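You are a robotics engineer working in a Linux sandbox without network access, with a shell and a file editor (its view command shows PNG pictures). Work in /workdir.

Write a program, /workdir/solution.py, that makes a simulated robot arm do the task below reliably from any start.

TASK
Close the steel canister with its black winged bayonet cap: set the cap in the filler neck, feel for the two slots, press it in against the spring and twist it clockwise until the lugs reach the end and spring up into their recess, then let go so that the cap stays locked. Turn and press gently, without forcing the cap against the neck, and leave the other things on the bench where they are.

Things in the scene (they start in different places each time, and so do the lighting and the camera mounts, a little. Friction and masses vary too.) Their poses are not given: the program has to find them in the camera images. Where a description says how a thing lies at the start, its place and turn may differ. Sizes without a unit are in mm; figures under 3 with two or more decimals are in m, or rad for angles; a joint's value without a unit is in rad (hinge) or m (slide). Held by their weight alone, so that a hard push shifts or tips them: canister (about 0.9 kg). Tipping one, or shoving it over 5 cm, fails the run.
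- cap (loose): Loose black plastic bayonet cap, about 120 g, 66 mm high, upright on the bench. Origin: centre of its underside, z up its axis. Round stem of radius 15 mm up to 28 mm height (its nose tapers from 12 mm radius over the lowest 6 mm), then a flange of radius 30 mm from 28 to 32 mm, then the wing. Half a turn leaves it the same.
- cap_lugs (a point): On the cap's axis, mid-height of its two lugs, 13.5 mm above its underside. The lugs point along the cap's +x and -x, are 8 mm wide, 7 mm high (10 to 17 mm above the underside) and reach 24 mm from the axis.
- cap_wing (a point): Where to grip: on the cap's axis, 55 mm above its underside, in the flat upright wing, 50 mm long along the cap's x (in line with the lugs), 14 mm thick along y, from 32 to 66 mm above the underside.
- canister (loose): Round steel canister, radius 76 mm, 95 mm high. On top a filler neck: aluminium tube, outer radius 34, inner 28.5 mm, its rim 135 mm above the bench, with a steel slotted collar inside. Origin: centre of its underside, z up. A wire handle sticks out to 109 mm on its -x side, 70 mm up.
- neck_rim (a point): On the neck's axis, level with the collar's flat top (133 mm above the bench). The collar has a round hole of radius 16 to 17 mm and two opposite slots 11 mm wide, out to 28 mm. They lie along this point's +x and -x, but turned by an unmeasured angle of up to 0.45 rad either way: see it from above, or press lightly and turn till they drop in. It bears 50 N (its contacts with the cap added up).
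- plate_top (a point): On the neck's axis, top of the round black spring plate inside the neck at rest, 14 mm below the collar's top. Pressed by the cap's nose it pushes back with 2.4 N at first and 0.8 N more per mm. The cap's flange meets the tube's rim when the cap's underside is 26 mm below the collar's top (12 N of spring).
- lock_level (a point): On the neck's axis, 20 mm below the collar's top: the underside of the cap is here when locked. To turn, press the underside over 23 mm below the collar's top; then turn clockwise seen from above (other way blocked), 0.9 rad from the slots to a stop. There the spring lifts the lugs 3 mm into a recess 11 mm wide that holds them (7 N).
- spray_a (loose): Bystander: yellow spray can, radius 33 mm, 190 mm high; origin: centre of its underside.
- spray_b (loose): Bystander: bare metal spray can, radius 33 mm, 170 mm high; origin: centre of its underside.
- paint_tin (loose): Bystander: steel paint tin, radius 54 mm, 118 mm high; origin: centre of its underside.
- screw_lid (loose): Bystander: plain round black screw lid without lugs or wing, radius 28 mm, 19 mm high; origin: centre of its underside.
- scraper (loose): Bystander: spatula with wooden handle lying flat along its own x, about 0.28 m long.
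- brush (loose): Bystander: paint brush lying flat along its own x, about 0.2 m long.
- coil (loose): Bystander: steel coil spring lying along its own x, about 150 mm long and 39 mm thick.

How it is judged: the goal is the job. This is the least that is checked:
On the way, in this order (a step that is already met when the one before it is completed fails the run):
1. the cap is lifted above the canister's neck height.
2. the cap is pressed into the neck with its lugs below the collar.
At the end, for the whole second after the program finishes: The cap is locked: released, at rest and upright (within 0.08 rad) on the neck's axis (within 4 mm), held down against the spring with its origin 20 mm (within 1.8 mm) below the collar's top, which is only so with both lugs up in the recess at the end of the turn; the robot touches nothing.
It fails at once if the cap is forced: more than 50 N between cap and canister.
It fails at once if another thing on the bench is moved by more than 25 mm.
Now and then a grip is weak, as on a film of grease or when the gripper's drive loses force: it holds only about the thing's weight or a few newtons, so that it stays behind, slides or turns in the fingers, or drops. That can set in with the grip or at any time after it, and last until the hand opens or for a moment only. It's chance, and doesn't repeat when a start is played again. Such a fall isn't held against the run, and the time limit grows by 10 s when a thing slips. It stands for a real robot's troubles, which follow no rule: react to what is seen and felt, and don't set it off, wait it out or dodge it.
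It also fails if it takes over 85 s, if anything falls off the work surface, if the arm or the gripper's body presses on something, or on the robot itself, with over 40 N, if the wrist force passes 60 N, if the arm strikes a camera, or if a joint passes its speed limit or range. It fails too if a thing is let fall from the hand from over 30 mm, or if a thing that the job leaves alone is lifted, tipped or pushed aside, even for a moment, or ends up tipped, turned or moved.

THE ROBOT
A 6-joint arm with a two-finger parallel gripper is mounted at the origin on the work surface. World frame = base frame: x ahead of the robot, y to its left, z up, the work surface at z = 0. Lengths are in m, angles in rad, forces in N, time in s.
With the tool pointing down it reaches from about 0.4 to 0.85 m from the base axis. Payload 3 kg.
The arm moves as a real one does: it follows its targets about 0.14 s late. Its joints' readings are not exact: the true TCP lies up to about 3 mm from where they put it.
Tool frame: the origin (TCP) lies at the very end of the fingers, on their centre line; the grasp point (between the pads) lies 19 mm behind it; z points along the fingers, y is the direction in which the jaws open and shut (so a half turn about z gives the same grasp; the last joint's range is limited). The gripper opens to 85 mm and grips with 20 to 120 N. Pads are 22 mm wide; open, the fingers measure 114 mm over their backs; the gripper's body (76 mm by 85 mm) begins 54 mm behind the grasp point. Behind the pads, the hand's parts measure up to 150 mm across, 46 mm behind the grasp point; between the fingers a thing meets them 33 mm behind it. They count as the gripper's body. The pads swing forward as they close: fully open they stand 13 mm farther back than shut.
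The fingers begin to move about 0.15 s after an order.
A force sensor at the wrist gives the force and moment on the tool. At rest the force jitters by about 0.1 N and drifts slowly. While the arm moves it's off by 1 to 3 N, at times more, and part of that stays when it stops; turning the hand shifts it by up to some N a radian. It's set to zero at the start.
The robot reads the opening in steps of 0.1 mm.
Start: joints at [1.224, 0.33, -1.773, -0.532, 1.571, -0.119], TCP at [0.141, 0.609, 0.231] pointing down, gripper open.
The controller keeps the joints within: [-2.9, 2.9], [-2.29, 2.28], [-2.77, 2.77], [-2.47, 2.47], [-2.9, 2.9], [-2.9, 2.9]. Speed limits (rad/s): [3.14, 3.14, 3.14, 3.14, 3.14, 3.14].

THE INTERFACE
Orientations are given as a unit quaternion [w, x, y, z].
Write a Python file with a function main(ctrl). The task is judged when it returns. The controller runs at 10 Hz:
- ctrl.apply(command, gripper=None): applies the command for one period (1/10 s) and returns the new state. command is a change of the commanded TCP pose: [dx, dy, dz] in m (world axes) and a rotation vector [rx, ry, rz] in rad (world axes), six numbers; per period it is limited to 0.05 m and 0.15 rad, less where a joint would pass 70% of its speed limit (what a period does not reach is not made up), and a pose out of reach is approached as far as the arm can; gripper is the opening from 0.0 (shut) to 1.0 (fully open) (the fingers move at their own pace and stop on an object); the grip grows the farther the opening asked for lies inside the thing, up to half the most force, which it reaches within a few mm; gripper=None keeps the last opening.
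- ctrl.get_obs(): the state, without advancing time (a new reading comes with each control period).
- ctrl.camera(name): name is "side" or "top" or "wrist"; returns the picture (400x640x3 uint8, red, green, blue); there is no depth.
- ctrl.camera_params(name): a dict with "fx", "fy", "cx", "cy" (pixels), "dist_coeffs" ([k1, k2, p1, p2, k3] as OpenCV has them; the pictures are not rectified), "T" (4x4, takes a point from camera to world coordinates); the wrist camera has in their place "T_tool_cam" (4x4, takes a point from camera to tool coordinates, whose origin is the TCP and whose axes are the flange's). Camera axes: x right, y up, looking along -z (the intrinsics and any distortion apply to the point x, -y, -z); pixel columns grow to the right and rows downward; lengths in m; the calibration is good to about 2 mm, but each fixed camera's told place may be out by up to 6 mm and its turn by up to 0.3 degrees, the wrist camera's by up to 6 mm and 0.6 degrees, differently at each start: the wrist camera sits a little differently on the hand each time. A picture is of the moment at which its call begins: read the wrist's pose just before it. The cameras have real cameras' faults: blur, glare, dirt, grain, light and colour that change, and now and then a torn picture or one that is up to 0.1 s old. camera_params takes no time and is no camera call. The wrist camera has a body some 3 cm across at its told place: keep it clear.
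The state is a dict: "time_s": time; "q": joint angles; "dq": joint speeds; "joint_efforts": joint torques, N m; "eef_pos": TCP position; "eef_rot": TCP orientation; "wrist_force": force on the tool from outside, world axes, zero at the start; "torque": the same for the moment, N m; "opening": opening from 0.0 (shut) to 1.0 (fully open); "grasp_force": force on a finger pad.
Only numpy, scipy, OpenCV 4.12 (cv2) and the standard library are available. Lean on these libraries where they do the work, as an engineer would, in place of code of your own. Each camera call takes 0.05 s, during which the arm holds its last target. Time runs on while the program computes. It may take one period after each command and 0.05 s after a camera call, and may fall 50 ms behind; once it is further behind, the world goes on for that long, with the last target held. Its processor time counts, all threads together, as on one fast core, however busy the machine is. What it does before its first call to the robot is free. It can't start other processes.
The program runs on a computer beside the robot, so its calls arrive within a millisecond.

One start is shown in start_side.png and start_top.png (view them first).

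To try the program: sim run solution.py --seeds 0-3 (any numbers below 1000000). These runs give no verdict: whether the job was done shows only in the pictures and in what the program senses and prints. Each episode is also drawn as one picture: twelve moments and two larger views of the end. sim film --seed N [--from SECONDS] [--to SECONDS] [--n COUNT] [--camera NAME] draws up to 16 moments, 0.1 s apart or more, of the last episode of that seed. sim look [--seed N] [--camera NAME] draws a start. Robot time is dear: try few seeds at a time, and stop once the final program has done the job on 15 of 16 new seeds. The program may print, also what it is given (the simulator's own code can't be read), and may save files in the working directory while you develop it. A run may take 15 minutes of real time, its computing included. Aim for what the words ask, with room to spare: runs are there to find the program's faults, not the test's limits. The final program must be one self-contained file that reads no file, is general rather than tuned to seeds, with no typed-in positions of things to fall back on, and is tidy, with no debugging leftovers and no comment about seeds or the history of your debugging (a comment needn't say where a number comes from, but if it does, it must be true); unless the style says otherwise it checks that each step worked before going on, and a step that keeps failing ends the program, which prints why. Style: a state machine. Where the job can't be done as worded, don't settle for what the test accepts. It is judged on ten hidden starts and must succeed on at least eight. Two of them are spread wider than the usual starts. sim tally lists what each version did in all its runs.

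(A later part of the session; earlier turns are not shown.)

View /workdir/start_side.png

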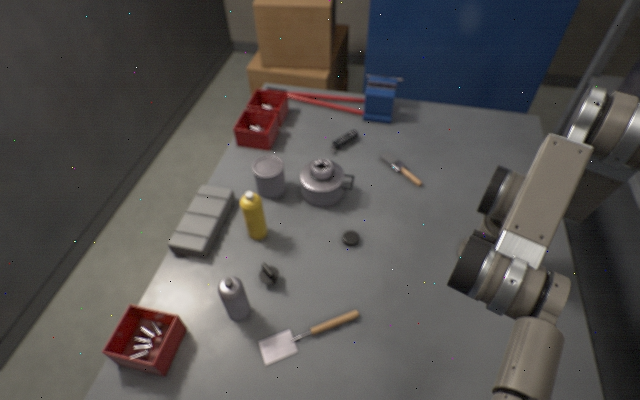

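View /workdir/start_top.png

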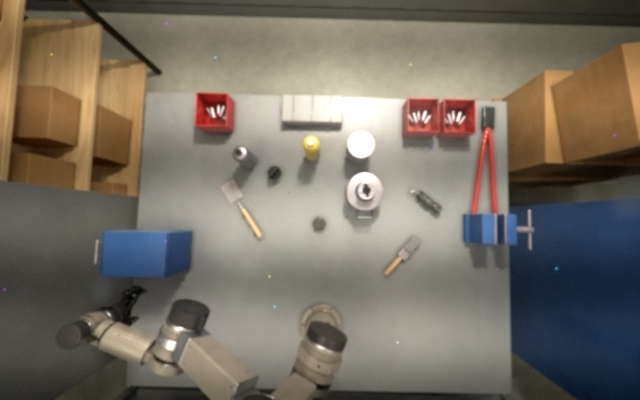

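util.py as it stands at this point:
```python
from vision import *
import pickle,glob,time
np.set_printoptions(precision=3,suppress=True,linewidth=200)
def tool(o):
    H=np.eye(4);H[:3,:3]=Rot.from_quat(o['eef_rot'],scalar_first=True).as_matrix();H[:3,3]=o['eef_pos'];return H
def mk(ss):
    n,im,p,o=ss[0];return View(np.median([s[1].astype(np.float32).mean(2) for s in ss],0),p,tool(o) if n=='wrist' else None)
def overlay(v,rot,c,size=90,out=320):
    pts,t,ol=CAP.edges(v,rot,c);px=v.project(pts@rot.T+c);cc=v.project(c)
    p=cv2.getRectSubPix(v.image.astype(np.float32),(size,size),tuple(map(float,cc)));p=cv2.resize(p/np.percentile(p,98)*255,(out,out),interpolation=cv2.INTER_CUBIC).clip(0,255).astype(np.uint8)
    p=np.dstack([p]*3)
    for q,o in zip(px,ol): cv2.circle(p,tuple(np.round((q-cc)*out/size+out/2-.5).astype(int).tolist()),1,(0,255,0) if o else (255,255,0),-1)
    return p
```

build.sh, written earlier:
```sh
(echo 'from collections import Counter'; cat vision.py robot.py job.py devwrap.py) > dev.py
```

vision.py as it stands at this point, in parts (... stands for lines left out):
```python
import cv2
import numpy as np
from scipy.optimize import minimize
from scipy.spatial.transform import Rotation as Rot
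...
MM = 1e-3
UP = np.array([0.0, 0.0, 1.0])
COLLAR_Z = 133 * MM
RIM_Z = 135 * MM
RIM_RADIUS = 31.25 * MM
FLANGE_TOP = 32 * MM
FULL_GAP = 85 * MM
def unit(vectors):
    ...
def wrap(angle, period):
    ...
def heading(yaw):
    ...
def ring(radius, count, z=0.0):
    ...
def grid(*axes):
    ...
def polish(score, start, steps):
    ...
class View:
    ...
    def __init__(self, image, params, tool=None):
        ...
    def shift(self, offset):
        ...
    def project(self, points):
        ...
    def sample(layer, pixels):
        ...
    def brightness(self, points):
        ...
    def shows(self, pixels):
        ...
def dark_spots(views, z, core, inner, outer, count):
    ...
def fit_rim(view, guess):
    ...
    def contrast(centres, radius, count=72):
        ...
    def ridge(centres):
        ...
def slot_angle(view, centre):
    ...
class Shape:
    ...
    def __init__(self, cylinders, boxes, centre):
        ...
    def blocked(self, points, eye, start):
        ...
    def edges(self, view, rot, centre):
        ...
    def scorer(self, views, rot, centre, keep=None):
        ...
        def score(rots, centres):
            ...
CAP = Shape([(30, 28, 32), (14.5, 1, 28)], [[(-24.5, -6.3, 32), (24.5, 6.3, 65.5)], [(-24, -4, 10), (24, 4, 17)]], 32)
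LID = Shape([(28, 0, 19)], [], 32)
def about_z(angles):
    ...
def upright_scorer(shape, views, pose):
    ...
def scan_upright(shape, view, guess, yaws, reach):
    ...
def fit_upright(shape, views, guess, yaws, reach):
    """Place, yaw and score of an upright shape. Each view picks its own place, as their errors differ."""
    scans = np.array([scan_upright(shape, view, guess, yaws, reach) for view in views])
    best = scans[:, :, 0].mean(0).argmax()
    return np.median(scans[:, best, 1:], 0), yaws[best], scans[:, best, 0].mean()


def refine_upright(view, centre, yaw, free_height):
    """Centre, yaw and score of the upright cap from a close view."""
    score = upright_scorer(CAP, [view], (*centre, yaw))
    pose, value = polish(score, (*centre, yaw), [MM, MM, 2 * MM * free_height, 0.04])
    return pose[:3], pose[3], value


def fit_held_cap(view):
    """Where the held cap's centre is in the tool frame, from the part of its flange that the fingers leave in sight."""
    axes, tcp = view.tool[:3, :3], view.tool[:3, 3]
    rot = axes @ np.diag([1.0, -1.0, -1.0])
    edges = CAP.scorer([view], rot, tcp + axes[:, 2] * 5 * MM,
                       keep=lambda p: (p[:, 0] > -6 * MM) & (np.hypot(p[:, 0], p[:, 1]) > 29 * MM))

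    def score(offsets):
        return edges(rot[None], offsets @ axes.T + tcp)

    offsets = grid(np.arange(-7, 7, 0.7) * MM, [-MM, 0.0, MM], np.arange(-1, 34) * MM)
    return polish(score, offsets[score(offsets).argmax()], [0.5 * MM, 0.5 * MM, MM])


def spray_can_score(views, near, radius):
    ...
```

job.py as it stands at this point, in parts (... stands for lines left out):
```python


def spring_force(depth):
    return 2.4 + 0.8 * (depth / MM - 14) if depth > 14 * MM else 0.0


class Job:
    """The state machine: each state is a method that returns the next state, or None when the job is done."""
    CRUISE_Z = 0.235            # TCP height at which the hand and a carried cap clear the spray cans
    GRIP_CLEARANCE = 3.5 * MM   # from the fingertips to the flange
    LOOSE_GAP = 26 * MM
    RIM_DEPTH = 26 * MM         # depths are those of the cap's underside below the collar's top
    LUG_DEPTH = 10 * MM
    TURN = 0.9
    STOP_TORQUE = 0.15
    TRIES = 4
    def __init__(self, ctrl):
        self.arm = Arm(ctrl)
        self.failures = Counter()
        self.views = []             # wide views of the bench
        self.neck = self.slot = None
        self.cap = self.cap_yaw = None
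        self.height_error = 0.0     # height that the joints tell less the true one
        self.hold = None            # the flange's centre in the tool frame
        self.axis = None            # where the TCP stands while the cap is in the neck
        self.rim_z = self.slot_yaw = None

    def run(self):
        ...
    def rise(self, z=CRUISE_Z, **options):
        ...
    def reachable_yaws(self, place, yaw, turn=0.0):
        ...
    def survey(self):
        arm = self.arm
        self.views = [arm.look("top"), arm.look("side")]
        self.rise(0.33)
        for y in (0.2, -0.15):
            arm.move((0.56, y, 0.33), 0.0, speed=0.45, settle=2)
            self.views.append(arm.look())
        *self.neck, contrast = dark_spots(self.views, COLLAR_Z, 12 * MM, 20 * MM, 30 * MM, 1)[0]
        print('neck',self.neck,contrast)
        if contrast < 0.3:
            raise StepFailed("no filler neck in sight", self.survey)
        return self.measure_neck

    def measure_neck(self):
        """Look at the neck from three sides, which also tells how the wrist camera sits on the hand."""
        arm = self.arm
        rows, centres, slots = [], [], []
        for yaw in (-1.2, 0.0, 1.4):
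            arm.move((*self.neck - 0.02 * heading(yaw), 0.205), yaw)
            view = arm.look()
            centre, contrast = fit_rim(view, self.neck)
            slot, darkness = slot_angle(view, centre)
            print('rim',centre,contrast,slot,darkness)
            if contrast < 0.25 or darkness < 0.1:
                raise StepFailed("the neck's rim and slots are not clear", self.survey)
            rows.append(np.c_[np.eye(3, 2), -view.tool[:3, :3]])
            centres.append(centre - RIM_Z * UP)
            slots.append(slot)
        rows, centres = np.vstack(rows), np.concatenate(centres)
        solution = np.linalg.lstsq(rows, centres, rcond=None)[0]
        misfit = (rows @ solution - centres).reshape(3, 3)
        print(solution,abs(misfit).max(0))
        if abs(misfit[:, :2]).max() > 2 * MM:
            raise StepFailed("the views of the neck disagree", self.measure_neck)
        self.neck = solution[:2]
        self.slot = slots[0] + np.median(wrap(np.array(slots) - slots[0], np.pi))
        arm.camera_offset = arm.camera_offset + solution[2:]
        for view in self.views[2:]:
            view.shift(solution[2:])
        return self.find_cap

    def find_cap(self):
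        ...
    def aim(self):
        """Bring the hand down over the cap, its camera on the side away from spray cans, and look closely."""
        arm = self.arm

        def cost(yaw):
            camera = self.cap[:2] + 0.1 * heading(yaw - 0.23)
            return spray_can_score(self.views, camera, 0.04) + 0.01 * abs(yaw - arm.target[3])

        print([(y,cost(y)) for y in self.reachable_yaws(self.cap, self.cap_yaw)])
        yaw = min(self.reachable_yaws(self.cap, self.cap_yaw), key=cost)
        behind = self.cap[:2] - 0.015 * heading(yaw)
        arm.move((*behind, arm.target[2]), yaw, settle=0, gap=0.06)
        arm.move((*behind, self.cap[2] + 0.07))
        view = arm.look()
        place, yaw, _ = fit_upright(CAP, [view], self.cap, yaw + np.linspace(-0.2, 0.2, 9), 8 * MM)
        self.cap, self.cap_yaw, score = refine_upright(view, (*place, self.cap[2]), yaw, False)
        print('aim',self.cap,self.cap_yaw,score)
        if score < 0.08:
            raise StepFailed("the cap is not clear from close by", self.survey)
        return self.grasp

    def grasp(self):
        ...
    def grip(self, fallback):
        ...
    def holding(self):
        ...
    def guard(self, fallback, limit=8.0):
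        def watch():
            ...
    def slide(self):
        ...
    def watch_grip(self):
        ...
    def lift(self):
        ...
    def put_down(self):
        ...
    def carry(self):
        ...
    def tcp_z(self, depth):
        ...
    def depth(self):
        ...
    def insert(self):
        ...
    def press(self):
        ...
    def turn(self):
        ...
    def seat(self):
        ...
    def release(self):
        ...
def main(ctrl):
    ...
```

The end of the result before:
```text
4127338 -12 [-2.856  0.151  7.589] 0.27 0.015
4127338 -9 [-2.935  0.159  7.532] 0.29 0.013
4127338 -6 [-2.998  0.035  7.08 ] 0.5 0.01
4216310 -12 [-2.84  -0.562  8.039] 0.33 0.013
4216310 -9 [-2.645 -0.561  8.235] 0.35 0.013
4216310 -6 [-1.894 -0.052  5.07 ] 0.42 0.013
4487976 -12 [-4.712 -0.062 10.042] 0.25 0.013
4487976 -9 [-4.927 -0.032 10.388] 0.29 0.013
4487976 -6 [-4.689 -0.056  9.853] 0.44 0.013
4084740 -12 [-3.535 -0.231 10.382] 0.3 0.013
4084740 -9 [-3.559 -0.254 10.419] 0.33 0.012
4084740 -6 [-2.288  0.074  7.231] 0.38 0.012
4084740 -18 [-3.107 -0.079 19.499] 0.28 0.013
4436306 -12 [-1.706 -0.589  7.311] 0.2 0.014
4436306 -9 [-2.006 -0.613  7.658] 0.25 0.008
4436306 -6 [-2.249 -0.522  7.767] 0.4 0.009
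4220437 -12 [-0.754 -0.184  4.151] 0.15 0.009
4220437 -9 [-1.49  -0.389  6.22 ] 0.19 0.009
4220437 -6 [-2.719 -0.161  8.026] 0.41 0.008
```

```bash
cd /workdir; python3 - <<'E'
s=open('vision.py').read()
s=s.replace('''    """Where the held cap's centre is in the tool frame, from the part of its flange that the fingers leave in sight."""''','''    """The line of sight (origin, direction) to the held cap's centre in the tool frame, and the fit's score.

    It goes by the part of the flange that the fingers leave in sight."""''')
s=s.replace('''    return polish(score, offsets[score(offsets).argmax()], [0.5 * MM, 0.5 * MM, MM])
''','''    centre, value = polish(score, offsets[score(offsets).argmax()], [0.5 * MM, 0.5 * MM, MM])
    eye = (view.eye - tcp) @ axes
    return eye, centre - eye, value
''')
s=s.replace('''def refine_upright(view, centre, yaw, free_height):
    """Centre, yaw and score of the upright cap from a close view."""
    score = upright_scorer(CAP, [view], (*centre, yaw))
    pose, value = polish(score, (*centre, yaw), [MM, MM, 2 * MM * free_height, 0.04])
    return pose[:3], pose[3], value
''','''def refine_upright(view, centre, yaw):
    """Centre, yaw and score of the upright cap from a close view, its height being known."""
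    place, yaw, _ = fit_upright(CAP, [view], centre, yaw + np.linspace(-0.25, 0.25, 11), 8 * MM)
    start = (*place, centre[2], yaw)
    pose, value = polish(upright_scorer(CAP, [view], start), start, [MM, MM, 0.0, 0.04])
    return pose[:3], pose[3], value
''')
open('vision.py','w').write(s)

s=open('job.py').read()
a=s.index('        view = arm.look()\n        place, yaw, _ = fit_upright(CAP, [view], self.cap, yaw + ');b=s.index('def main')
s=s[:a]+'''        self.cap, self.cap_yaw, score = refine_upright(arm.look(), self.cap, yaw)
        print('aim',self.cap,self.cap_yaw,score)
        if score < 0.08:
            raise StepFailed("the cap is not clear from close by", self.survey)
        return self.grasp

    def grasp(self):
        arm = self.arm
        arm.move(self.cap + 0.045 * UP, self.cap_yaw, speed=0.15, settle=2, gap=self.LOOSE_GAP)
        arm.tare()
        arm.move(self.cap + self.GRIP_CLEARANCE * UP, speed=0.06, watch=self.watch_force)
        arm.settle()
        self.hold = (self.cap - arm.pos) @ arm.tool[:3, :3]
        print('pre',self.hold)
        self.grip()
        if self.cap[2] > COLLAR_Z:
            return self.press
        self.check_hold(moved=False)
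        return self.lift

    def grip(self):
        arm = self.arm
        arm.wait(2, gap=11 * MM)
        arm.wait(3, gap=0.0)
        if not self.holding():
            raise StepFailed(f"the fingers shut to {arm.gap / MM:.1f} mm, not on the wing", self.survey)

    def holding(self):
        return 11.5 * MM < self.arm.gap < 15.5 * MM

    def watch_force(self):
        if self.arm.wrench[2] > 6.0:
            raise StepFailed("the hand met something on its way down", self.survey)

    def watch_grip(self):
        if self.arm.gap < 11.5 * MM:
            raise StepFailed("the cap has dropped from the fingers", self.survey)

    def check_hold(self, moved=True):
        """Bring the cap's place in the hand up to date from a picture; returns how far it has slid out."""
        eye, ray, score = fit_held_cap(self.arm.look())
        slide = eye[2] + ray[2] * (self.hold[0] - eye[0]) / ray[0] - self.hold[2]
        if moved and slide > 2.5 * MM:
            self.hold[2] += slide
        elif score > 0.1:
            self.hold = eye + ray * (self.hold[2] - eye[2]) / ray[2]
        print('hold',self.hold,round(slide*1e3,1),round(score,2),self.arm.obs['grasp_force'].__round__())
        return slide

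    def lift(self):
        """Lift a little and see that the cap comes along in a firm grip."""
        arm = self.arm
        arm.move(arm.target[:3] + 9 * MM * UP, speed=0.05)
        if self.check_hold() > 3.5 * MM or not self.holding() or arm.obs["grasp_force"] < 35:
            raise StepFailed("the grip does not hold the cap", self.put_down)
        return self.carry

    def put_down(self):
        """Stand the cap where it came from and let go of it."""
        arm = self.arm
        standing = self.cap + self.hold[2] * UP
        if arm.pos[2] > COLLAR_Z:
            self.rise(watch=self.watch_grip)
            arm.move((*standing[:2], self.CRUISE_Z), self.cap_yaw, settle=0, watch=self.watch_grip)
            arm.move(standing + 8 * MM * UP, speed=0.2, watch=self.watch_grip)
        arm.tare()
        while arm.wrench[2] < 2.5 and arm.pos[2] > standing[2] - 2 * MM:
            arm.nudge(dz=-0.8 * MM)
        self.let_go()
        return self.aim

    def let_go(self):
        arm = self.arm
        arm.wait(6, gap=0.07)
        arm.move(arm.target[:3] + 0.045 * UP, speed=0.12, settle=0)

    def carry(self):
        arm = self.arm
        self.rise(watch=self.watch_grip)
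        yaw = self.reachable_yaws(self.neck, self.slot, self.TURN + 0.3)[0]
        arm.move((*self.neck, self.CRUISE_Z), yaw, settle=2, watch=self.watch_grip)
        self.check_hold()
        over = self.neck - (arm.tool[:3, :3] @ self.hold)[:2]
        arm.move((*over, self.tcp_z(-5 * MM)), speed=0.15, settle=2, watch=self.watch_grip)
        return self.insert

    # ---- locking

    def tcp_z(self, depth):
        return COLLAR_Z - depth + FLANGE_TOP + self.hold[2]

    def depth(self):
        return self.tcp_z(0.0) - self.arm.pos[2]

    def insert(self):
        """Lower the cap until something pushes back: the soft spring plate, or else the hard collar."""
        arm = self.arm
        arm.settle()
        if self.depth() < 0:
            arm.tare()
        self.slot_yaw = arm.yaw
        while arm.wrench[2] < 5.0:
            self.watch_grip()
            if self.depth() > 28 * MM + self.hold[2]:
                raise StepFailed("nothing pushes back on the cap", self.survey)
            arm.nudge(dz=-0.8 * MM)
        arm.wait(2)
        print('in',self.depth(),arm.wrench)
        if arm.wrench[2] < 9.0:
            return self.press
        if self.depth() < 5 * MM:
            raise StepFailed("the cap's nose misses the hole", self.put_down)
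        raise StepFailed("the lugs rest on the collar", self.feel_for_slots)

    def feel_for_slots(self):
        """Rest the lugs lightly on the collar and turn to either side until they drop in."""
        arm = self.arm
        arm.move(arm.pos + 3 * MM * UP, speed=0.03, settle=6)
        while arm.wrench[2] < 3.0 and self.depth() < 16 * MM:
            arm.nudge(dz=-0.2 * MM)
        arm.wait(2)
        load = arm.wrench[2]
        for swing in (0.2, -0.2, 0.5, -0.5):
            while (self.slot_yaw + swing - arm.target[3]) * swing > 0:
                if arm.wrench[2] < max(0.4 * load, 1.5):
                    self.slot = arm.target[3]
                    return self.insert
                arm.nudge(dyaw=0.025 * np.sign(swing))
        raise StepFailed("the lugs find no slots", self.put_down)

    def press(self):
        """Press on until the spring's force tells that the lugs are below the collar."""
        arm = self.arm
        while arm.wrench[2] < self.press_force + 2.0 * (self.depth() < 23.5 * MM):
            if self.depth() > 32 * MM + self.hold[2]:
                raise StepFailed("the spring does not push back", self.survey)
            arm.nudge(dz=-0.8 * MM if arm.wrench[2] < 8.5 else -0.3 * MM)
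        print('pressed',self.depth(),arm.wrench)
        return self.turn

    def check_wing(self):
        if not self.holding():
            raise StepFailed("the wing turns in the fingers", self.regrip)

    def regrip(self):
        """Open and shut again, with the fingertips keeping the cap down."""
        arm = self.arm
        lag = max(0.0, arm.gap - WING_THICKNESS) / PAD_WIDTH
        arm.step(np.r_[arm.target[:3], arm.yaw + lag * np.sign(arm.yaw - arm.target[3]), 0.0])
        arm.wait(4, gap=self.LOOSE_GAP + 4 * MM)
        self.grip()
        return self.press

    def turn(self):
        """Twist clockwise until the lugs meet their stop."""
        arm = self.arm
        while arm.wrench[5] < self.STOP_TORQUE:
            self.check_wing()
            turned = self.slot_yaw - arm.yaw
            if turned > self.TURN + 0.3:
                raise StepFailed("the turn finds no stop", self.survey)
            arm.nudge(dz=-0.3 * MM * (arm.wrench[2] < 9.3), dyaw=-0.06 if 0.1 < turned < self.TURN - 0.15 else -0.015)
        turned = self.slot_yaw - arm.yaw
        print('turned',turned,self.depth(),arm.wrench)
        arm.step(np.r_[arm.target[:3], arm.yaw + 0.035, 0.0])
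        arm.wait(2)
        if turned < self.TURN - 0.15:
            self.press_force = min(self.press_force + 1.5, 15.0)
            raise StepFailed(f"the turn jams after {turned:.2f} rad", self.press)
        return self.seat

    def seat(self):
        """Let the spring lift the lugs into the recess and feel that it holds them against turning back."""
        arm = self.arm
        low = arm.pos[2]
        for _ in range(25):
            if arm.wrench[2] < 5.0 or arm.pos[2] > low + 3 * MM:
                break
            arm.nudge(dz=0.8 * MM if arm.pos[2] < low + 0.5 * MM else 0.4 * MM, sideways=0.05 * MM * arm.wrench[:2])
        start = arm.yaw
        while arm.wrench[5] > -self.STOP_TORQUE:
            self.check_wing()
            if arm.yaw > start + 0.25:
                raise StepFailed("the lugs are not in the recess", self.press)
            arm.nudge(dyaw=0.015)
        print('seat',arm.pos[2]-low,arm.yaw-start,arm.wrench)
        arm.step(np.r_[arm.target[:3], (start + arm.yaw) / 2 - 0.02, 0.0])
        arm.wait(2)
        return self.release

    def release(self):
        """Let go, and see that the cap stays on the neck as it was left."""
        arm = self.arm
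        yaw = arm.yaw
        self.let_go()
        arm.move((*self.neck - 0.015 * heading(yaw), 0.215))
        centre, seen, score = refine_upright(arm.look(), np.r_[self.neck, COLLAR_Z + FLANGE_TOP - 20 * MM], yaw)
        print('end',centre[:2]-self.neck,wrap(self.slot-seen,np.pi),seen-yaw,score)
        if score < 0.08 or abs(seen - yaw) > 0.2:
            raise StepFailed("the cap did not stay as it was left", self.survey)
        return None


'''+s[b:]
s=s.replace('''        arm = self.arm
        self.views = [arm.look("top"), arm.look("side")]
        self.rise(0.33)
''','''        arm = self.arm
        if arm.gap < 0.05:
            self.let_go()
        self.views = [arm.look("top"), arm.look("side")]
        self.rise(0.33)
''')
s=s.replace('''        self.height_error = 0.0     # height that the joints tell less the true one
''','').replace('''        self.axis = None            # where the TCP stands while the cap is in the neck
        self.rim_z = self.slot_yaw = None
''','''        self.slot_yaw = None        # the hand's yaw with the lugs in the slots
        self.press_force = 10.8     # the spring's force with the lugs midway between collar and rim
''')
a=s.index('def spring_force');b=s.index('class Job');s=s[:a]+'WING_THICKNESS=14*MM\nPAD_WIDTH=22*MM\n'+s[b:]
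open('job.py','w').write(s)
E
sh build.sh; sim run dev.py --seeds 10-21 > o.txt; cat > brief.sh <<'E'
grep -E -e '^seed.*(ran|fail|end|stop)' -e peaks -e '^             ' -e '^    (end|log|Giving|The cap|Trace|seat|turned|cap|aim|hold|in |  File|[A-Za-z]*Error)' $1 | cut -c1-150 | sed 's/(forces smoothed.*limit)//'
E
sh brief.sh o.txt
```

```text
seed 10: ran (35.31 s, 0.51 s of it while the program computed)
  peaks : {'wrist_N': 11.06, 'joint_speed': 0.59}
    cap [0.421 0.13 ] 0.7000000000000001 0.22904829680919647 0.23496200144290924
    aim [0.4219 0.1291 0.032 ] 0.5780573806880371 0.25290021300315857
    hold [-0.0007  0.0001  0.0042] -0.8 0.31 59
    hold [-0.0007  0.0002  0.0042] 0.1 0.34 59
    hold [-0.0009  0.0004  0.0042] -0.3 0.44 59
    in 0.01895987095128157 [-1.4729  0.9977  6.0637  0.1986  0.3383 -0.0111]
    turned 0.938185068557869 0.025445078872849747 [-2.6088 -0.7911 11.3279 -0.0476  0.5733  0.1514]
    seat 0.003484111110764271 0.08441917473827476 [-1.1193 -1.5086  8.467  -0.2237  0.3053 -0.1768]
    end [0.0003 0.0005] 0.8791496387086877 -0.0010564047274954635 0.269438236951828
    The cap is locked.
    log 4484845
seed 11: ran (35.06 s, 0.46 s of it while the program computed)
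  peaks : {'wrist_N': 10.8, 'joint_speed': 0.61}
    cap [0.491 0.215] 0.5 0.23740610480308533 0.26529229432344437
    aim [0.4899 0.2166 0.032 ] 0.48602679481564565 0.22682788968086243
    hold [-0.0015  0.0003  0.0042] -2.0 0.23 59
    hold [-0.0015  0.0003  0.0042] 0.0 0.25 59
    hold [-0.0012 -0.      0.0042] 0.5 0.45 59
    in 0.018210167859744053 [-0.9236  2.2971  6.153   0.496   0.1688  0.0223]
    turned 0.9626861570369005 0.0240142470737435 [-1.7133  1.0259 10.7957  0.1966  0.4407  0.196 ]
    seat 0.0036386002738087175 0.09859209510862055 [-0.0367  0.2672  7.9606 -0.0338 -0.0138 -0.1682]
    end [-0.0015  0.0006] 0.9001131925354429 -0.013110543787406614 0.2918337881565094
    The cap is locked.
    log 4186393
seed 12: ran (56.46 s, 0.86 s of it while the program computed)
  peaks : {'wrist_N': 10.9, 'joint_speed': 0.59}
    cap [ 0.611 -0.39 ] 1.1 0.2129416987299919 0.1798437088727951
    aim [ 0.6185 -0.3819  0.032 ] 1.1640018045310452 0.18789377808570862
             the fingers shut to 0.1 mm, not on the wing
    cap [0.42  0.124] 2.2 0.23086179047822952 0.2850381135940552
    aim [0.4219 0.1264 0.032 ] 2.1108679910193806 0.16576223075389862
    hold [-0.0016  0.0013  0.0039] -2.1 0.21 59
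    hold [-0.0014  0.0019  0.0039] 0.3 0.26 59
    hold [-0.0032  0.0004  0.0039] -3.2 0.39 59
    in 0.01815106314104073 [-3.7589  0.4303  6.5927  0.1857  0.8132 -0.0034]
    turned 0.9227011516944967 0.024127023080258492 [-3.2106  0.1658 10.1295  0.0852  0.8251  0.1538]
    seat 0.0034016902628569157 0.06922396273881759 [-1.3204 -0.8121  7.6601 -0.1566  0.3522 -0.1629]
    end [0.0009 0.0019] 0.8809913502011062 -0.011875524772898549 0.26823732256889343
    The cap is locked.
    log 4312657
seed 13: ran (36.98 s, 0.38 s of it while the program computed)
  peaks : {'wrist_N': 10.41, 'joint_speed': 0.6}
    cap [0.607 0.212] 1.1 0.2581859678030014 0.24199404567480087
    aim [0.6054 0.2146 0.032 ] -2.143326403543784 0.22586598992347717
    hold [-0.0012  0.      0.0039] -2.1 0.36 60
    hold [-0.0011  0.      0.0039] 0.0 0.38 59
    hold [-0.0012 -0.0004  0.0039] -0.0 0.45 59
    in 0.01816331965921314 [-2.7677  0.7795  5.849   0.138   0.6397 -0.0145]
    turned 0.9923628815679835 0.024589955739431735 [ 0.2374 -0.6934 10.0505 -0.0139 -0.0304  0.1794]
    seat 0.0034376943875265298 0.11409807592415055 [-0.055  -0.7172  7.8734 -0.0394 -0.0649 -0.1795]
    end [-0.0009 -0.0009] 0.9218146986940807 -0.019378340441846387 0.2820329964160919
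    The cap is locked.
    log 4459651
seed 14: ran (38.15 s, 0.45 s of it while the program computed)
  peaks : {'wrist_N': 11.09, 'joint_speed': 0.55}
    cap [0.65  0.287] 2.6 0.1907833218574524 0.21991292387247086
    aim [0.6507 0.2884 0.032 ] 2.617866279023786 0.16937510669231415
    hold [-0.002   0.0001  0.0039] -2.9 0.16 60
    hold [-0.0017  0.0002  0.0039] 0.5 0.2 60
    hold [-0.0015  0.0003  0.0039] 0.3 0.36 60
    in 0.017334039584390004 [-2.9777 -1.7643  5.9207 -0.3876  0.5627  0.0026]
    turned 0.9390195310449478 0.023794146448096715 [-1.2773 -1.6236 10.1525 -0.4382  0.2549  0.1541]
    seat 0.0037346139544090495 0.08400646478633444 [-0.0776 -0.7783  7.2321 -0.223   0.0228 -0.1786]
    end [-0.002   0.0028] 0.8705023703272934 0.009220280400971337 0.18719835579395294
    The cap is locked.
    log 4428325
seed 15: ran (35.75 s, 0.45 s of it while the program computed)
  peaks : {'wrist_N': 10.86, 'joint_speed': 0.61}
    cap [0.418 0.184] 1.0 0.2398436814546585 0.2730625420808792
    aim [0.4198 0.1842 0.032 ] 1.014509130788258 0.22299210727214813
    hold [0.0008 0.0002 0.0042] 2.0 0.3 59
    hold [0.0005 0.0002 0.0042] -0.5 0.33 59
    hold [-0.0005  0.0001  0.0042] -1.7 0.36 59
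    in 0.01900573016743637 [-1.766   1.1861  6.049   0.2113  0.4011 -0.0019]
    turned 0.938839630747692 0.025172035877973564 [-2.4802 -0.2967 10.981  -0.0292  0.4065  0.1836]
    seat 0.0033708532657004964 0.08486953562871347 [-2.3241 -1.5109  8.9301 -0.2485  0.4001 -0.1636]
    end [-0.0013  0.0008] 0.869902358855847 0.00801237783050568 0.26776084303855896
    The cap is locked.
    log 4190964
seed 16: ran (48.48 s, 0.48 s of it while the program computed)
  peaks : {'wrist_N': 11.35, 'joint_speed': 0.56}
    cap [0.535 0.156] 2.1 0.22088010609149933 0.26214054226875305
    aim [0.535 0.158 0.032] -1.0742570486577692 0.20242641866207123
    hold [-0.0002  0.0001  0.0042] -0.5 0.3 60
    hold [-0.0002  0.0001  0.0122] 8.0 0.31 7
             the grip does not hold the cap
    aim [0.5344 0.1576 0.032 ] -1.0713778064729376 0.2036287933588028
    hold [0.0001 0.0001 0.004 ] -0.3 0.3 30
    hold [0.0001 0.0001 0.0112] 7.3 0.31 6
             the grip does not hold the cap
    aim [0.5345 0.1564 0.032 ] -1.0800004801630139 0.1992548406124115
    hold [-0.0013  0.      0.004 ] -2.6 0.3 59
    hold [-0.0013  0.      0.004 ] 0.1 0.32 58
    hold [-0.0014  0.0002  0.004 ] -0.3 0.37 58
    in 0.018156634742102273 [-3.291   1.8706  5.7902  0.4368  0.7707  0.0095]
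    turned 0.9367285349255772 0.024723603631860575 [-3.6727  0.5674 10.6871  0.0024  0.8687  0.1641]
    seat 0.0034860445119524186 0.06791262931831388 [-2.5834 -0.4826  7.7393 -0.2858  0.4259 -0.188 ]
    end [-0.0004  0.0004] 0.8899818517889573 -0.006739075822127516 0.26707202196121216
    The cap is locked.
    log 4225875
seed 17: ran (36.12 s, 0.52 s of it while the program computed)
  peaks : {'wrist_N': 11.14, 'joint_speed': 0.51}
    cap [0.53 0.11] 1.3 0.238653726875782 0.23261255770921707
    aim [0.5309 0.1114 0.032 ] 1.1913418008449146 0.2398388385772705
    hold [-0.0008  0.0003  0.0043] -0.8 0.26 59
    hold [-0.0009  0.      0.0043] -0.2 0.29 59
    hold [-0.0016 -0.0006  0.0043] -1.1 0.44 59
    in 0.01894700228435972 [-1.4585  0.7733  5.6827  0.1767  0.3649  0.0048]
    turned 0.9347480008028444 0.025460723725155315 [-2.6159 -0.7188 10.4367 -0.0131  0.5227  0.1942]
    seat 0.003482310966691521 0.0837918985730226 [-1.3015 -0.2323  8.5601  0.0718  0.2083 -0.1742]
    end [ 0.0002 -0.0013] 0.8826623347876623 -0.013183692475117859 0.25160399079322815
    The cap is locked.
    log 4496899
seed 18: ran (42.01 s, 0.46 s of it while the program computed)
  peaks : {'wrist_N': 10.99, 'joint_speed': 0.58}
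    cap [0.514 0.294] 2.2 0.1623961105942726 0.2002049684524536
    aim [0.5133 0.2979 0.032 ] -0.9427394320456334 0.1785687506198883
    hold [0.0002 0.0004 0.0039] 0.0 0.26 60
    hold [0.0006 0.0003 0.0039] 0.6 0.29 25
             the grip does not hold the cap
    aim [0.5138 0.2968 0.032 ] -0.9466275240090168 0.17757654190063477
    hold [-0.0012  0.0003  0.0039] -2.3 0.26 59
    hold [-0.0007  0.0002  0.0039] 0.8 0.29 59
    hold [-0.0012  0.0001  0.0039] -0.9 0.28 59
    in 0.018196947705317212 [-1.8311  1.2351  6.0674  0.1831  0.3974  0.0114]
    turned 0.9247156679966977 0.0245321922262417 [-2.3553 -1.4882 11.3638 -0.2     0.5758  0.1507]
    seat 0.0035305211349042076 0.09946900649225476 [-1.0791 -1.7116  8.161  -0.3041  0.1887 -0.1847]
    end [-0.0003 -0.    ] 0.8705985024480762 -0.01317585587557546 0.12370195239782333
    The cap is locked.
    log 4323324
seed 19: ran (36.63 s, 0.43 s of it while the program computed)
  peaks : {'wrist_N': 11.45, 'joint_speed': 0.54}
    cap [0.638 0.234] 0.8 0.22106047719717026 0.2361767292022705
    aim [0.6357 0.235  0.032 ] -2.4066847204481854 0.1823437362909317
    hold [-0.0005  0.001   0.0039] -0.8 0.25 59
    hold [-0.0003  0.0004  0.0039] 0.5 0.27 59
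    hold [-0.0013  0.0003  0.0039] -1.8 0.35 59
    in 0.017357828825707272 [-2.7564  0.8449  6.1671  0.199   0.6289  0.0055]
    turned 0.932147677832357 0.02409389736319767 [-3.3277  0.7893 11.1076  0.2538  0.6369  0.1653]
    seat 0.0035307632537207867 0.05422484061589805 [-2.7232 -0.2482  8.3596 -0.0972  0.4967 -0.166 ]
    end [-0.0007 -0.0002] 0.8717515300681722 0.005770091864738536 0.20892594754695892
    The cap is locked.
    log 4452506
seed 20: ran (35.61 s, 0.41 s of it while the program computed)
  peaks : {'wrist_N': 11.12, 'joint_speed': 0.57}
    cap [0.441 0.068] 0.9 0.255026139318943 0.26153862476348877
    aim [0.4454 0.0693 0.032 ] 0.8832931454415915 0.1900959461927414
    hold [-0.0053  0.0009  0.0042] -8.3 0.24 59
    hold [-0.0054  0.001   0.0042] -0.3 0.26 59
    hold [-0.0054  0.001   0.0042] 0.1 0.47 58
    in 0.018979659352756056 [-1.2414  1.0726  5.8352  0.2056  0.3821 -0.0084]
    turned 0.938956913326014 0.025152775615876283 [-2.7134 -2.3379 10.5353 -0.2841  0.5963  0.1732]
    seat 0.0037080733911401542 0.08405125705384597 [-0.3904 -1.4686  7.5192 -0.1684  0.0793 -0.1893]
    end [0.0012 0.0034] 0.8853780694970688 -0.00813525233003154 0.30236348509788513
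    The cap is locked.
    log 4440517
seed 21: ran (35.09 s, 0.39 s of it while the program computed)
  peaks : {'wrist_N': 11.58, 'joint_speed': 0.55}
    cap [0.611 0.142] 2.0 0.22647766023874283 0.2757125049829483
    aim [0.6097 0.1463 0.032 ] -1.1993315981971653 0.23731443285942078
    hold [-0.0011  0.0001  0.0039] -2.5 0.28 59
    hold [-0.0006  0.0002  0.0039] 0.9 0.32 59
    hold [-0.0013  0.0001  0.0039] -1.2 0.35 59
    in 0.01744009113529474 [-4.3165  0.3137  6.0828  0.0774  0.9562  0.0021]
    turned 0.9533028016209906 0.023936256119632016 [-2.891  -0.3539  9.8553 -0.059   0.5971  0.1928]
    seat 0.0034706781451202817 0.08435528067157771 [-2.3701 -1.6363  7.7966 -0.3199  0.3493 -0.1899]
    end [-0.0005  0.0003] 0.9019878365639817 -0.009020827115924446 0.2634319067001343
    The cap is locked.
    log 4435174
```

```bash
cd /workdir; grep -A12 '^seed 12: ran' o.txt | grep -A1 find_cap; python3 - <<'E'
from util import *
r=[]
for k in (4312657,4440517):
    s,l,m=pickle.load(open(f'data/r_{k}.pkl','rb'))
    im=[np.median([x[1] for x in s[3*i:][:3]],0) for i in (0,1,2,7,8,9)]
    im=[(p/np.percentile(p,99)).clip(0,1)*255 for p in im]
    r+=[np.hstack(im[:3]),np.hstack(im[3:])]
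cv2.imwrite('m.png',np.vstack(r)[...,::-1].clip(0,255).astype(np.uint8))
E
```

View /workdir/m.png

```text
      9.4 s  find_cap
    [ 0.604   0.42    0.136   0.6248  0.604  -0.384   0.3917  0.58   -0.44    0.3323  0.368  -0.356 ]
```

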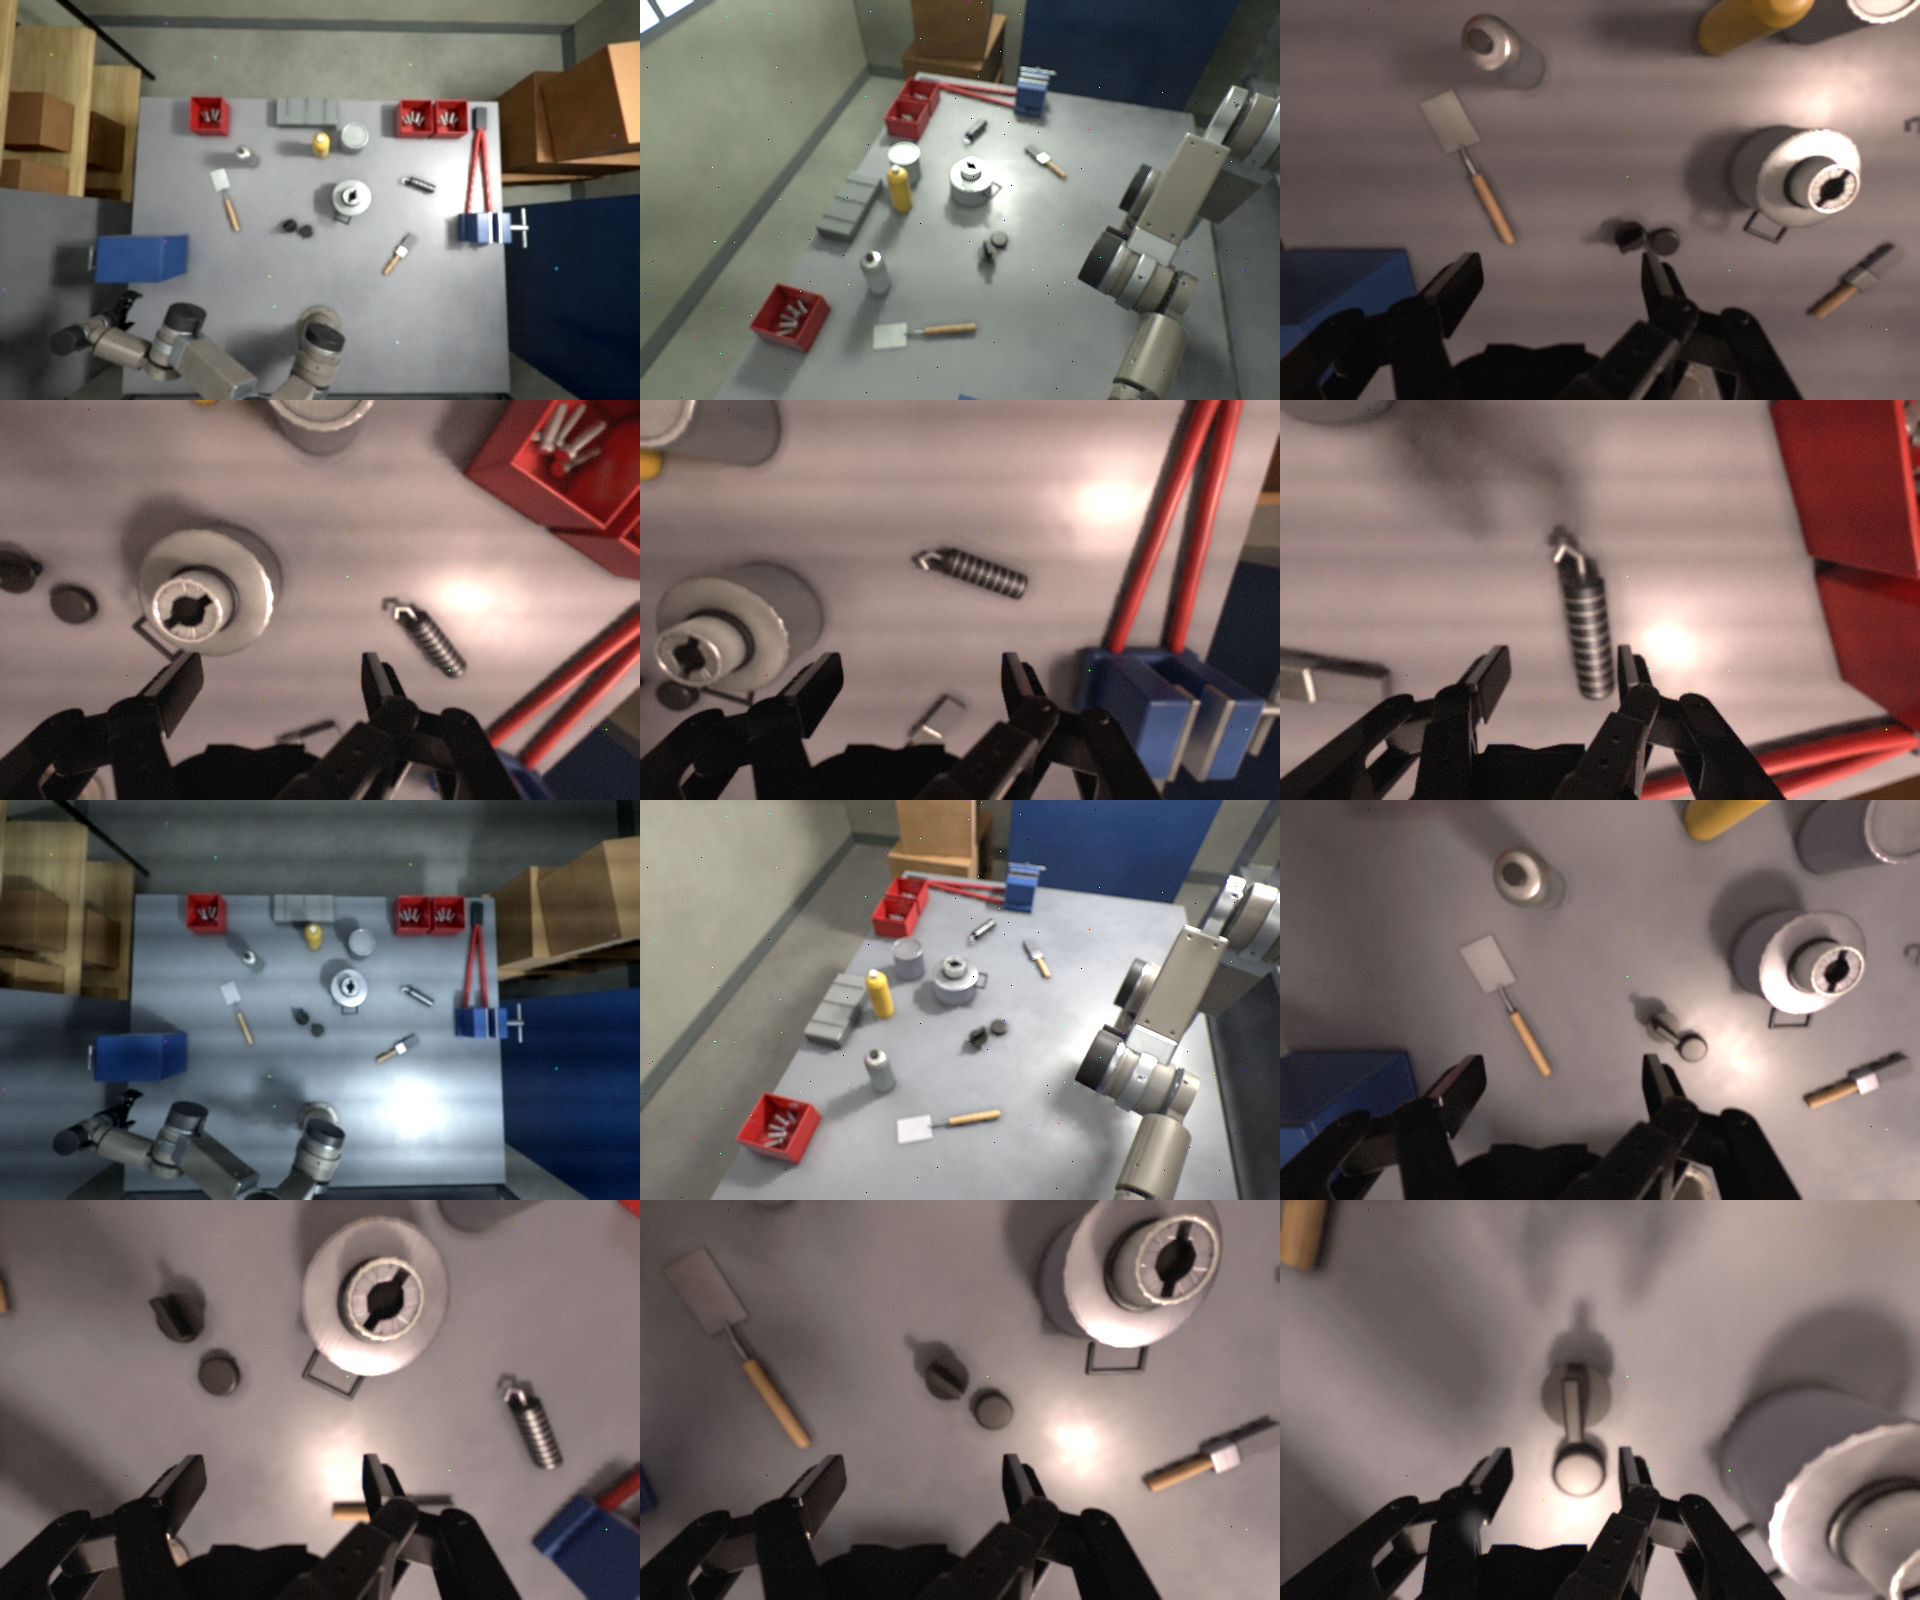

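```bash
cd /workdir; cat > t3.py <<'E'
from util import *
import vision,os
def load():
    D=[]
    for f in sorted(glob.glob('data/r_*')):
        s,l,m=pickle.load(open(f,'rb'));names=[x[1] for x in m]
        if 'carry' not in names or 'insert' not in names or f.endswith(('4231071.pkl','4361368.pkl')): continue
        V=[mk(s[3*i:3*i+3]) for i in range(len(s)//3)]
        neck=dark_spots(V[:4],COLLAR_Z,.012,.02,.03,1)[0]
        c=[fit_rim(v,neck)[0] for v in V[4:7]]
        A=np.vstack([np.hstack([np.eye(3)[:,:2],-v.tool[:3,:3]]) for v in V[4:7]]);x=np.linalg.lstsq(A,np.concatenate([k-RIM_Z*UP for k in c]))[0]
        for v in V:
            if v.tool is not None: v.shift(x[2:])
        g=[i for i,v in enumerate(V) if v.tool is not None and v.tool[2,3]<.038 and 0.1<s[3*i][3]['opening']<.2][-1]
        e,r,_=fit_held_cap(V[-2]);h=e+r*(V[g].tool[2,3]-.032-e[2])/r[2]
        T=V[g].tool;true=T[:3,3]+T[:3,:3]@h;yaw=np.arctan2(T[1,0],T[0,0])
        D.append((f,V,g,true,yaw))
    return D
if __name__=='__main__':
  D=load();pickle.dump(D,open('D.pkl','wb'));print(len(D))
E
python3 t3.py
cat > t4.py <<'E'
from util import *
import vision
D=pickle.load(open('D.pkl','rb'))
def mkscorer(w,floor):
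  def scorer(self, views, rot, centre, keep=None):
        models=[(v,*self.edges(v,rot,centre)) for v in views]
        def score(rots, centres):
            turn, total = rots.transpose(0, 2, 1), 0.0
            for view, points, tangents, outline in models:
                world = points @ turn + centres[:, None]
                pixels = view.project(world)
                along = unit(view.project(world + MM * tangents @ turn) - pixels)
                slope = view.sample(view.slope, pixels)
                if floor: slope=slope/np.sqrt(np.sum(slope**2,-1,keepdims=True)+floor**2)
                across = slope[..., 1] * along[..., 0] - slope[..., 0] * along[..., 1]
                astray=abs(slope[...,0]*along[...,0]+slope[...,1]*along[...,1])
                total += (np.where(outline, across, abs(across))-w*astray).mean(1)
            return total / len(models)
        return score
  return scorer
for w,fl in ((0,0),(1,0),(1,.2),(1,.1),(2,.2)):
    Shape.scorer=mkscorer(w,fl);E=[];R={0:[],1:[]}
    for f,V,g,true,yaw in D:
        c,y,sc=refine_upright(V[g-1],np.r_[true[:2]+[.002,-.001],.032],yaw+.07)
        E.append([*((c-true)@V[g].tool[:3,:3])[:2]*1e3,y-yaw,sc])
        for x,y,d in dark_spots(V[:4],.032,.024,.036,.046,4):
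            gs=np.array([x,y,.032]);W=[v for v in V[2:4] if v.shows(v.project(gs))] or V[:2]
            cap=fit_upright(CAP,W,gs,np.arange(0,np.pi,.3),.014)[2];lid=fit_upright(LID,W,gs,[0],.016)[2]
            R[int(np.hypot(*(gs-true)[:2])<.02)].append((d,cap,lid,x,y))
    E=np.array(E);print(w,fl,E.mean(0),E.std(0),abs(E).max(0),E[:,3].min())
    a,b=np.array(R[1]),np.array(R[0]);il=(b[:,3]<.5)&(abs(b[:,4])<.15)&(b[:,0]>.4)
    print('  cap',len(a),np.sort(a[:,1])[:4],np.sort(a[:,1]/a[:,2])[:4],'lid',np.sort(b[il,1])[-3:],np.sort(b[il,1]/b[il,2])[-3:],'other',np.sort(b[~il,1])[-4:])
E
python3 t4.py
```

```text
18
0 0 [ 1.077 -0.001  0.009  0.199] [1.098 0.772 0.026 0.031] [5.006 2.007 0.087 0.252] 0.14424556493759155
  cap 18 [0.169 0.175 0.197 0.209] [0.748 0.792 0.797 0.804] lid [0.282 0.283 0.3  ] [0.75  0.75  0.776] other [0.23  0.23  0.234 0.263]
1 0 [ 1.279 -0.158  0.013  0.143] [1.057 0.88  0.03  0.03 ] [5.017 1.98  0.083 0.189] 0.09206216037273407
  cap 18 [0.107 0.11  0.135 0.135] [0.627 0.649 0.653 0.686] lid [0.182 0.183 0.193] [0.552 0.562 0.589] other [0.102 0.12  0.12  0.122]
1 0.2 [ 1.191 -0.223  0.014  0.436] [0.919 0.867 0.037 0.066] [3.343 1.891 0.111 0.537] 0.32241612672805786
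  cap 18 [0.321 0.353 0.39  0.412] [0.679 0.691 0.699 0.737] lid [0.44  0.446 0.471] [0.577 0.591 0.594] other [0.296 0.325 0.327 0.357]
1 0.1 [ 0.943 -0.336  0.012  0.534] [1.104 0.862 0.041 0.067] [3.299 1.85  0.11  0.628] 0.4177718162536621
  cap 18 [0.394 0.442 0.468 0.484] [0.695 0.697 0.736 0.737] lid [0.493 0.514 0.528] [0.595 0.6   0.613] other [0.374 0.38  0.382 0.435]
2 0.2 [ 1.297 -0.114  0.005  0.259] [0.893 1.042 0.042 0.076] [3.179 1.989 0.107 0.359] 0.12508626282215118
  cap 18 [0.091 0.147 0.15  0.158] [0.396 0.461 0.464 0.464] lid [0.189 0.219 0.241] [0.313 0.313 0.331] other [0.    0.02  0.052 0.125]
```

```bash
cd /workdir; cat > t5.py <<'E'
exec(open('t4.py').read().split('for w,fl')[0])
def parts(view,p,yaw):
    pts,tan,ol=CAP.edges(view,about_z(yaw),p);R=about_z(yaw);world=pts@R.T+p
    px=view.project(world[None]);al=unit(view.project((world+MM*tan@R.T)[None])-px)[0];sl=view.sample(view.slope,px)[0]
    sl=sl/np.sqrt((sl**2).sum(1,keepdims=True)+.15**2)
    ac=sl[:,1]*al[:,0]-sl[:,0]*al[:,1];v=np.where(ol,ac,abs(ac))-abs((sl*al).sum(1))
    wing=(pts[:,2]>-1e-4)&(np.hypot(pts[:,0],pts[:,1])<.028)
    return v[wing].mean(),v[~wing].mean()
Shape.scorer=mkscorer(1,.15)
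for f,V,g,true,yaw in D:
    print(f[7:14],end=' ')
    for x,y,d in dark_spots(V[:4],.032,.024,.036,.046,4):
        gs=np.array([x,y,.032]);W=sorted([v for v in V[2:9] if v.shows(v.project(gs))],key=lambda v:np.linalg.norm(v.eye-gs))[:3]
        if not W or d<.3: continue
        yaws=np.arange(0,np.pi,.15)
        sc=np.array([scan_upright(CAP,v,gs,yaws,.014) for v in W]);b=sc[:,:,0].mean(0).argmax()
        pp=np.mean([parts(v,np.r_[sc[i,b,1:],.032],yaws[b]) for i,v in enumerate(W)],0)
        lid=fit_upright(LID,W,gs,[0],.016)[2]
        kind='CAP' if np.hypot(*(gs-true)[:2])<.025 else 'lid' if (x<.5 and abs(y)<.15 and d>.4) else 'oth'
        print('| %s d%.2f c%.2f l%.2f w%.2f f%.2f'%(kind,d,sc[:,b,0].mean(),lid,*pp),end=' ')
    print()
E
python3 t5.py
python3 - <<'E'
from util import *
for f in sorted(glob.glob('data/r_*')):
    s,l,m=pickle.load(open(f,'rb'));d={n:i for i,n in m}
    if 'insert' not in d or 'press' not in d: continue
    seg=l[d['insert']:d['press']];F=np.array([o['wrist_force'] for _,_,o in seg]);z=np.array([o['eef_pos'][2] for _,_,o in seg])
    F-=F[z>.168][-4:].mean(0);R=tool(seg[-1][2])[:3,:3];print(f,(F[(z<.162)&(z>.157)].mean(0)@R).round(1),end=' ')
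E
```

```text
4084740 | CAP d0.72 c0.37 l0.45 w0.33 f0.43 | lid d0.47 c0.43 l0.82 w0.30 f0.68 | oth d0.40 c0.23 l0.38 w0.25 f0.20 | oth d0.38 c0.22 l0.21 w0.21 f0.23 
4127338 | CAP d0.78 c0.44 l0.70 w0.21 f0.80 | lid d0.53 c0.40 l0.79 w0.30 f0.58 
4186393 | CAP d0.71 c0.48 l0.66 w0.40 f0.61 | oth d0.39 c0.26 l0.77 w0.15 f0.45 | oth d0.37 c0.22 l0.30 w0.26 f0.14 | oth d0.37 c0.15 l-0.06 w0.25 f-0.07 
4190964 | CAP d0.76 c0.58 l0.68 w0.47 f0.77 | lid d0.50 c0.33 l0.71 w0.11 f0.70 | oth d0.45 c0.15 l0.13 w0.19 f0.09 
4216310 | CAP d0.61 c0.40 l0.38 w0.39 f0.41 | oth d0.39 c0.24 l0.18 w0.27 f0.18 | oth d0.34 c0.20 l0.30 w0.17 f0.23 | oth d0.31 c0.25 l0.04 w0.30 f0.15 
4220437 | CAP d0.72 c0.46 l0.53 w0.35 f0.62 
4225875 | CAP d0.74 c0.53 l0.65 w0.42 f0.71 | oth d0.50 c0.20 l0.13 w0.46 f-0.22 | lid d0.46 c0.36 l0.78 w0.21 f0.65 | oth d0.37 c0.12 l0.01 w0.18 f-0.02 
4312657 | CAP d0.72 c0.48 l0.63 w0.38 f0.64 | oth d0.62 c0.21 l0.18 w0.37 f-0.04 | oth d0.39 c0.16 l0.09 w0.37 f-0.18 | oth d0.37 c0.19 l-0.05 w0.25 f0.06 
4323324 | CAP d0.63 c0.42 l0.60 w0.29 f0.64 | lid d0.47 c0.25 l0.70 w0.16 f0.45 | oth d0.31 c0.18 l0.15 w0.23 f0.06 
4428325 | CAP d0.64 c0.48 l0.60 w0.35 f0.69 | lid d0.55 c0.38 l0.83 w0.18 f0.74 | oth d0.45 c0.17 l0.24 w0.08 f0.31 | oth d0.39 c0.21 l0.15 w0.22 f0.16 
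4435174 | CAP d0.75 c0.47 l0.61 w0.38 f0.64 | lid d0.45 c0.32 l0.58 w0.25 f0.46 | oth d0.36 c0.19 l0.19 w0.19 f0.18 | oth d0.35 c0.18 l0.12 w0.19 f0.16 
4436306 | CAP d0.69 c0.50 l0.60 w0.39 f0.70 | lid d0.62 c0.33 l0.75 w0.14 f0.69 | oth d0.56 c0.17 l0.06 w0.19 f0.14 
4440517 | CAP d0.72 c0.47 l0.56 w0.42 f0.56 | oth d0.54 c0.05 l-0.04 w0.22 f-0.21 | lid d0.50 c0.32 l0.77 w0.11 f0.66 | oth d0.43 c0.24 l0.26 w0.33 f0.08 
4452506 | CAP d0.76 c0.49 l0.57 w0.37 f0.73 | lid d0.56 c0.25 l0.48 w0.09 f0.59 | oth d0.46 c0.15 l0.12 w0.17 f0.10 | oth d0.40 c0.14 l-0.06 w0.17 f0.09 
4459651 | CAP d0.72 c0.52 l0.50 w0.51 f0.53 | oth d0.44 c0.25 l0.28 w0.33 f0.10 | oth d0.38 c0.09 l0.10 w0.07 f0.12 
4484845 | CAP d0.69 c0.48 l0.60 w0.39 f0.63 | lid d0.43 c0.33 l0.76 w0.10 f0.75 | oth d0.33 c0.21 l0.22 w0.27 f0.09 
4487976 | CAP d0.65 c0.34 l0.43 w0.24 f0.52 | lid d0.50 c0.32 l0.72 w0.15 f0.63 | oth d0.35 c0.10 l-0.02 w0.18 f-0.08 
4496899 | CAP d0.77 c0.48 l0.58 w0.41 f0.60 | lid d0.63 c0.27 l0.58 w0.09 f0.63 | oth d0.52 c0.29 l0.23 w0.30 f0.29 | oth d0.39 c0.26 l0.34 w0.34 f0.10 
data/r_4084740.pkl [-0.1 -0.1 -0. ] data/r_4127338.pkl [ 0.2 -0.2  0.1] data/r_4186393.pkl [-1.  -1.6 -0.4] data/r_4190964.pkl [-0.   0.   0.1] data/r_4216310.pkl [-1.5  1.3 -0.6] data/r_4220437.pkl [-1.   0.8 -0.3] data/r_4225875.pkl [-1.1 -1.7 -0.3] data/r_4312657.pkl [-1.3  1.1 -0.2] data/r_4323324.pkl [-0.2  0.2 -0.1] data/r_4428325.pkl [-1.7  1.5 -0.7] data/r_4435174.pkl [-1.6  1.1 -0.7] data/r_4436306.pkl [-0.   0.1  0.1] data/r_4440517.pkl [-0.1  0.   0.2] data/r_4452506.pkl [-2.9  0.2 -0.9] data/r_4459651.pkl [-0.2  0.1  0. ] data/r_4484845.pkl [ 0.1 -0.1 -0.1] data/r_4487976.pkl [-0.3  0.1  0.2] data/r_4496899.pkl [0.2 0.1 0. ]
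```

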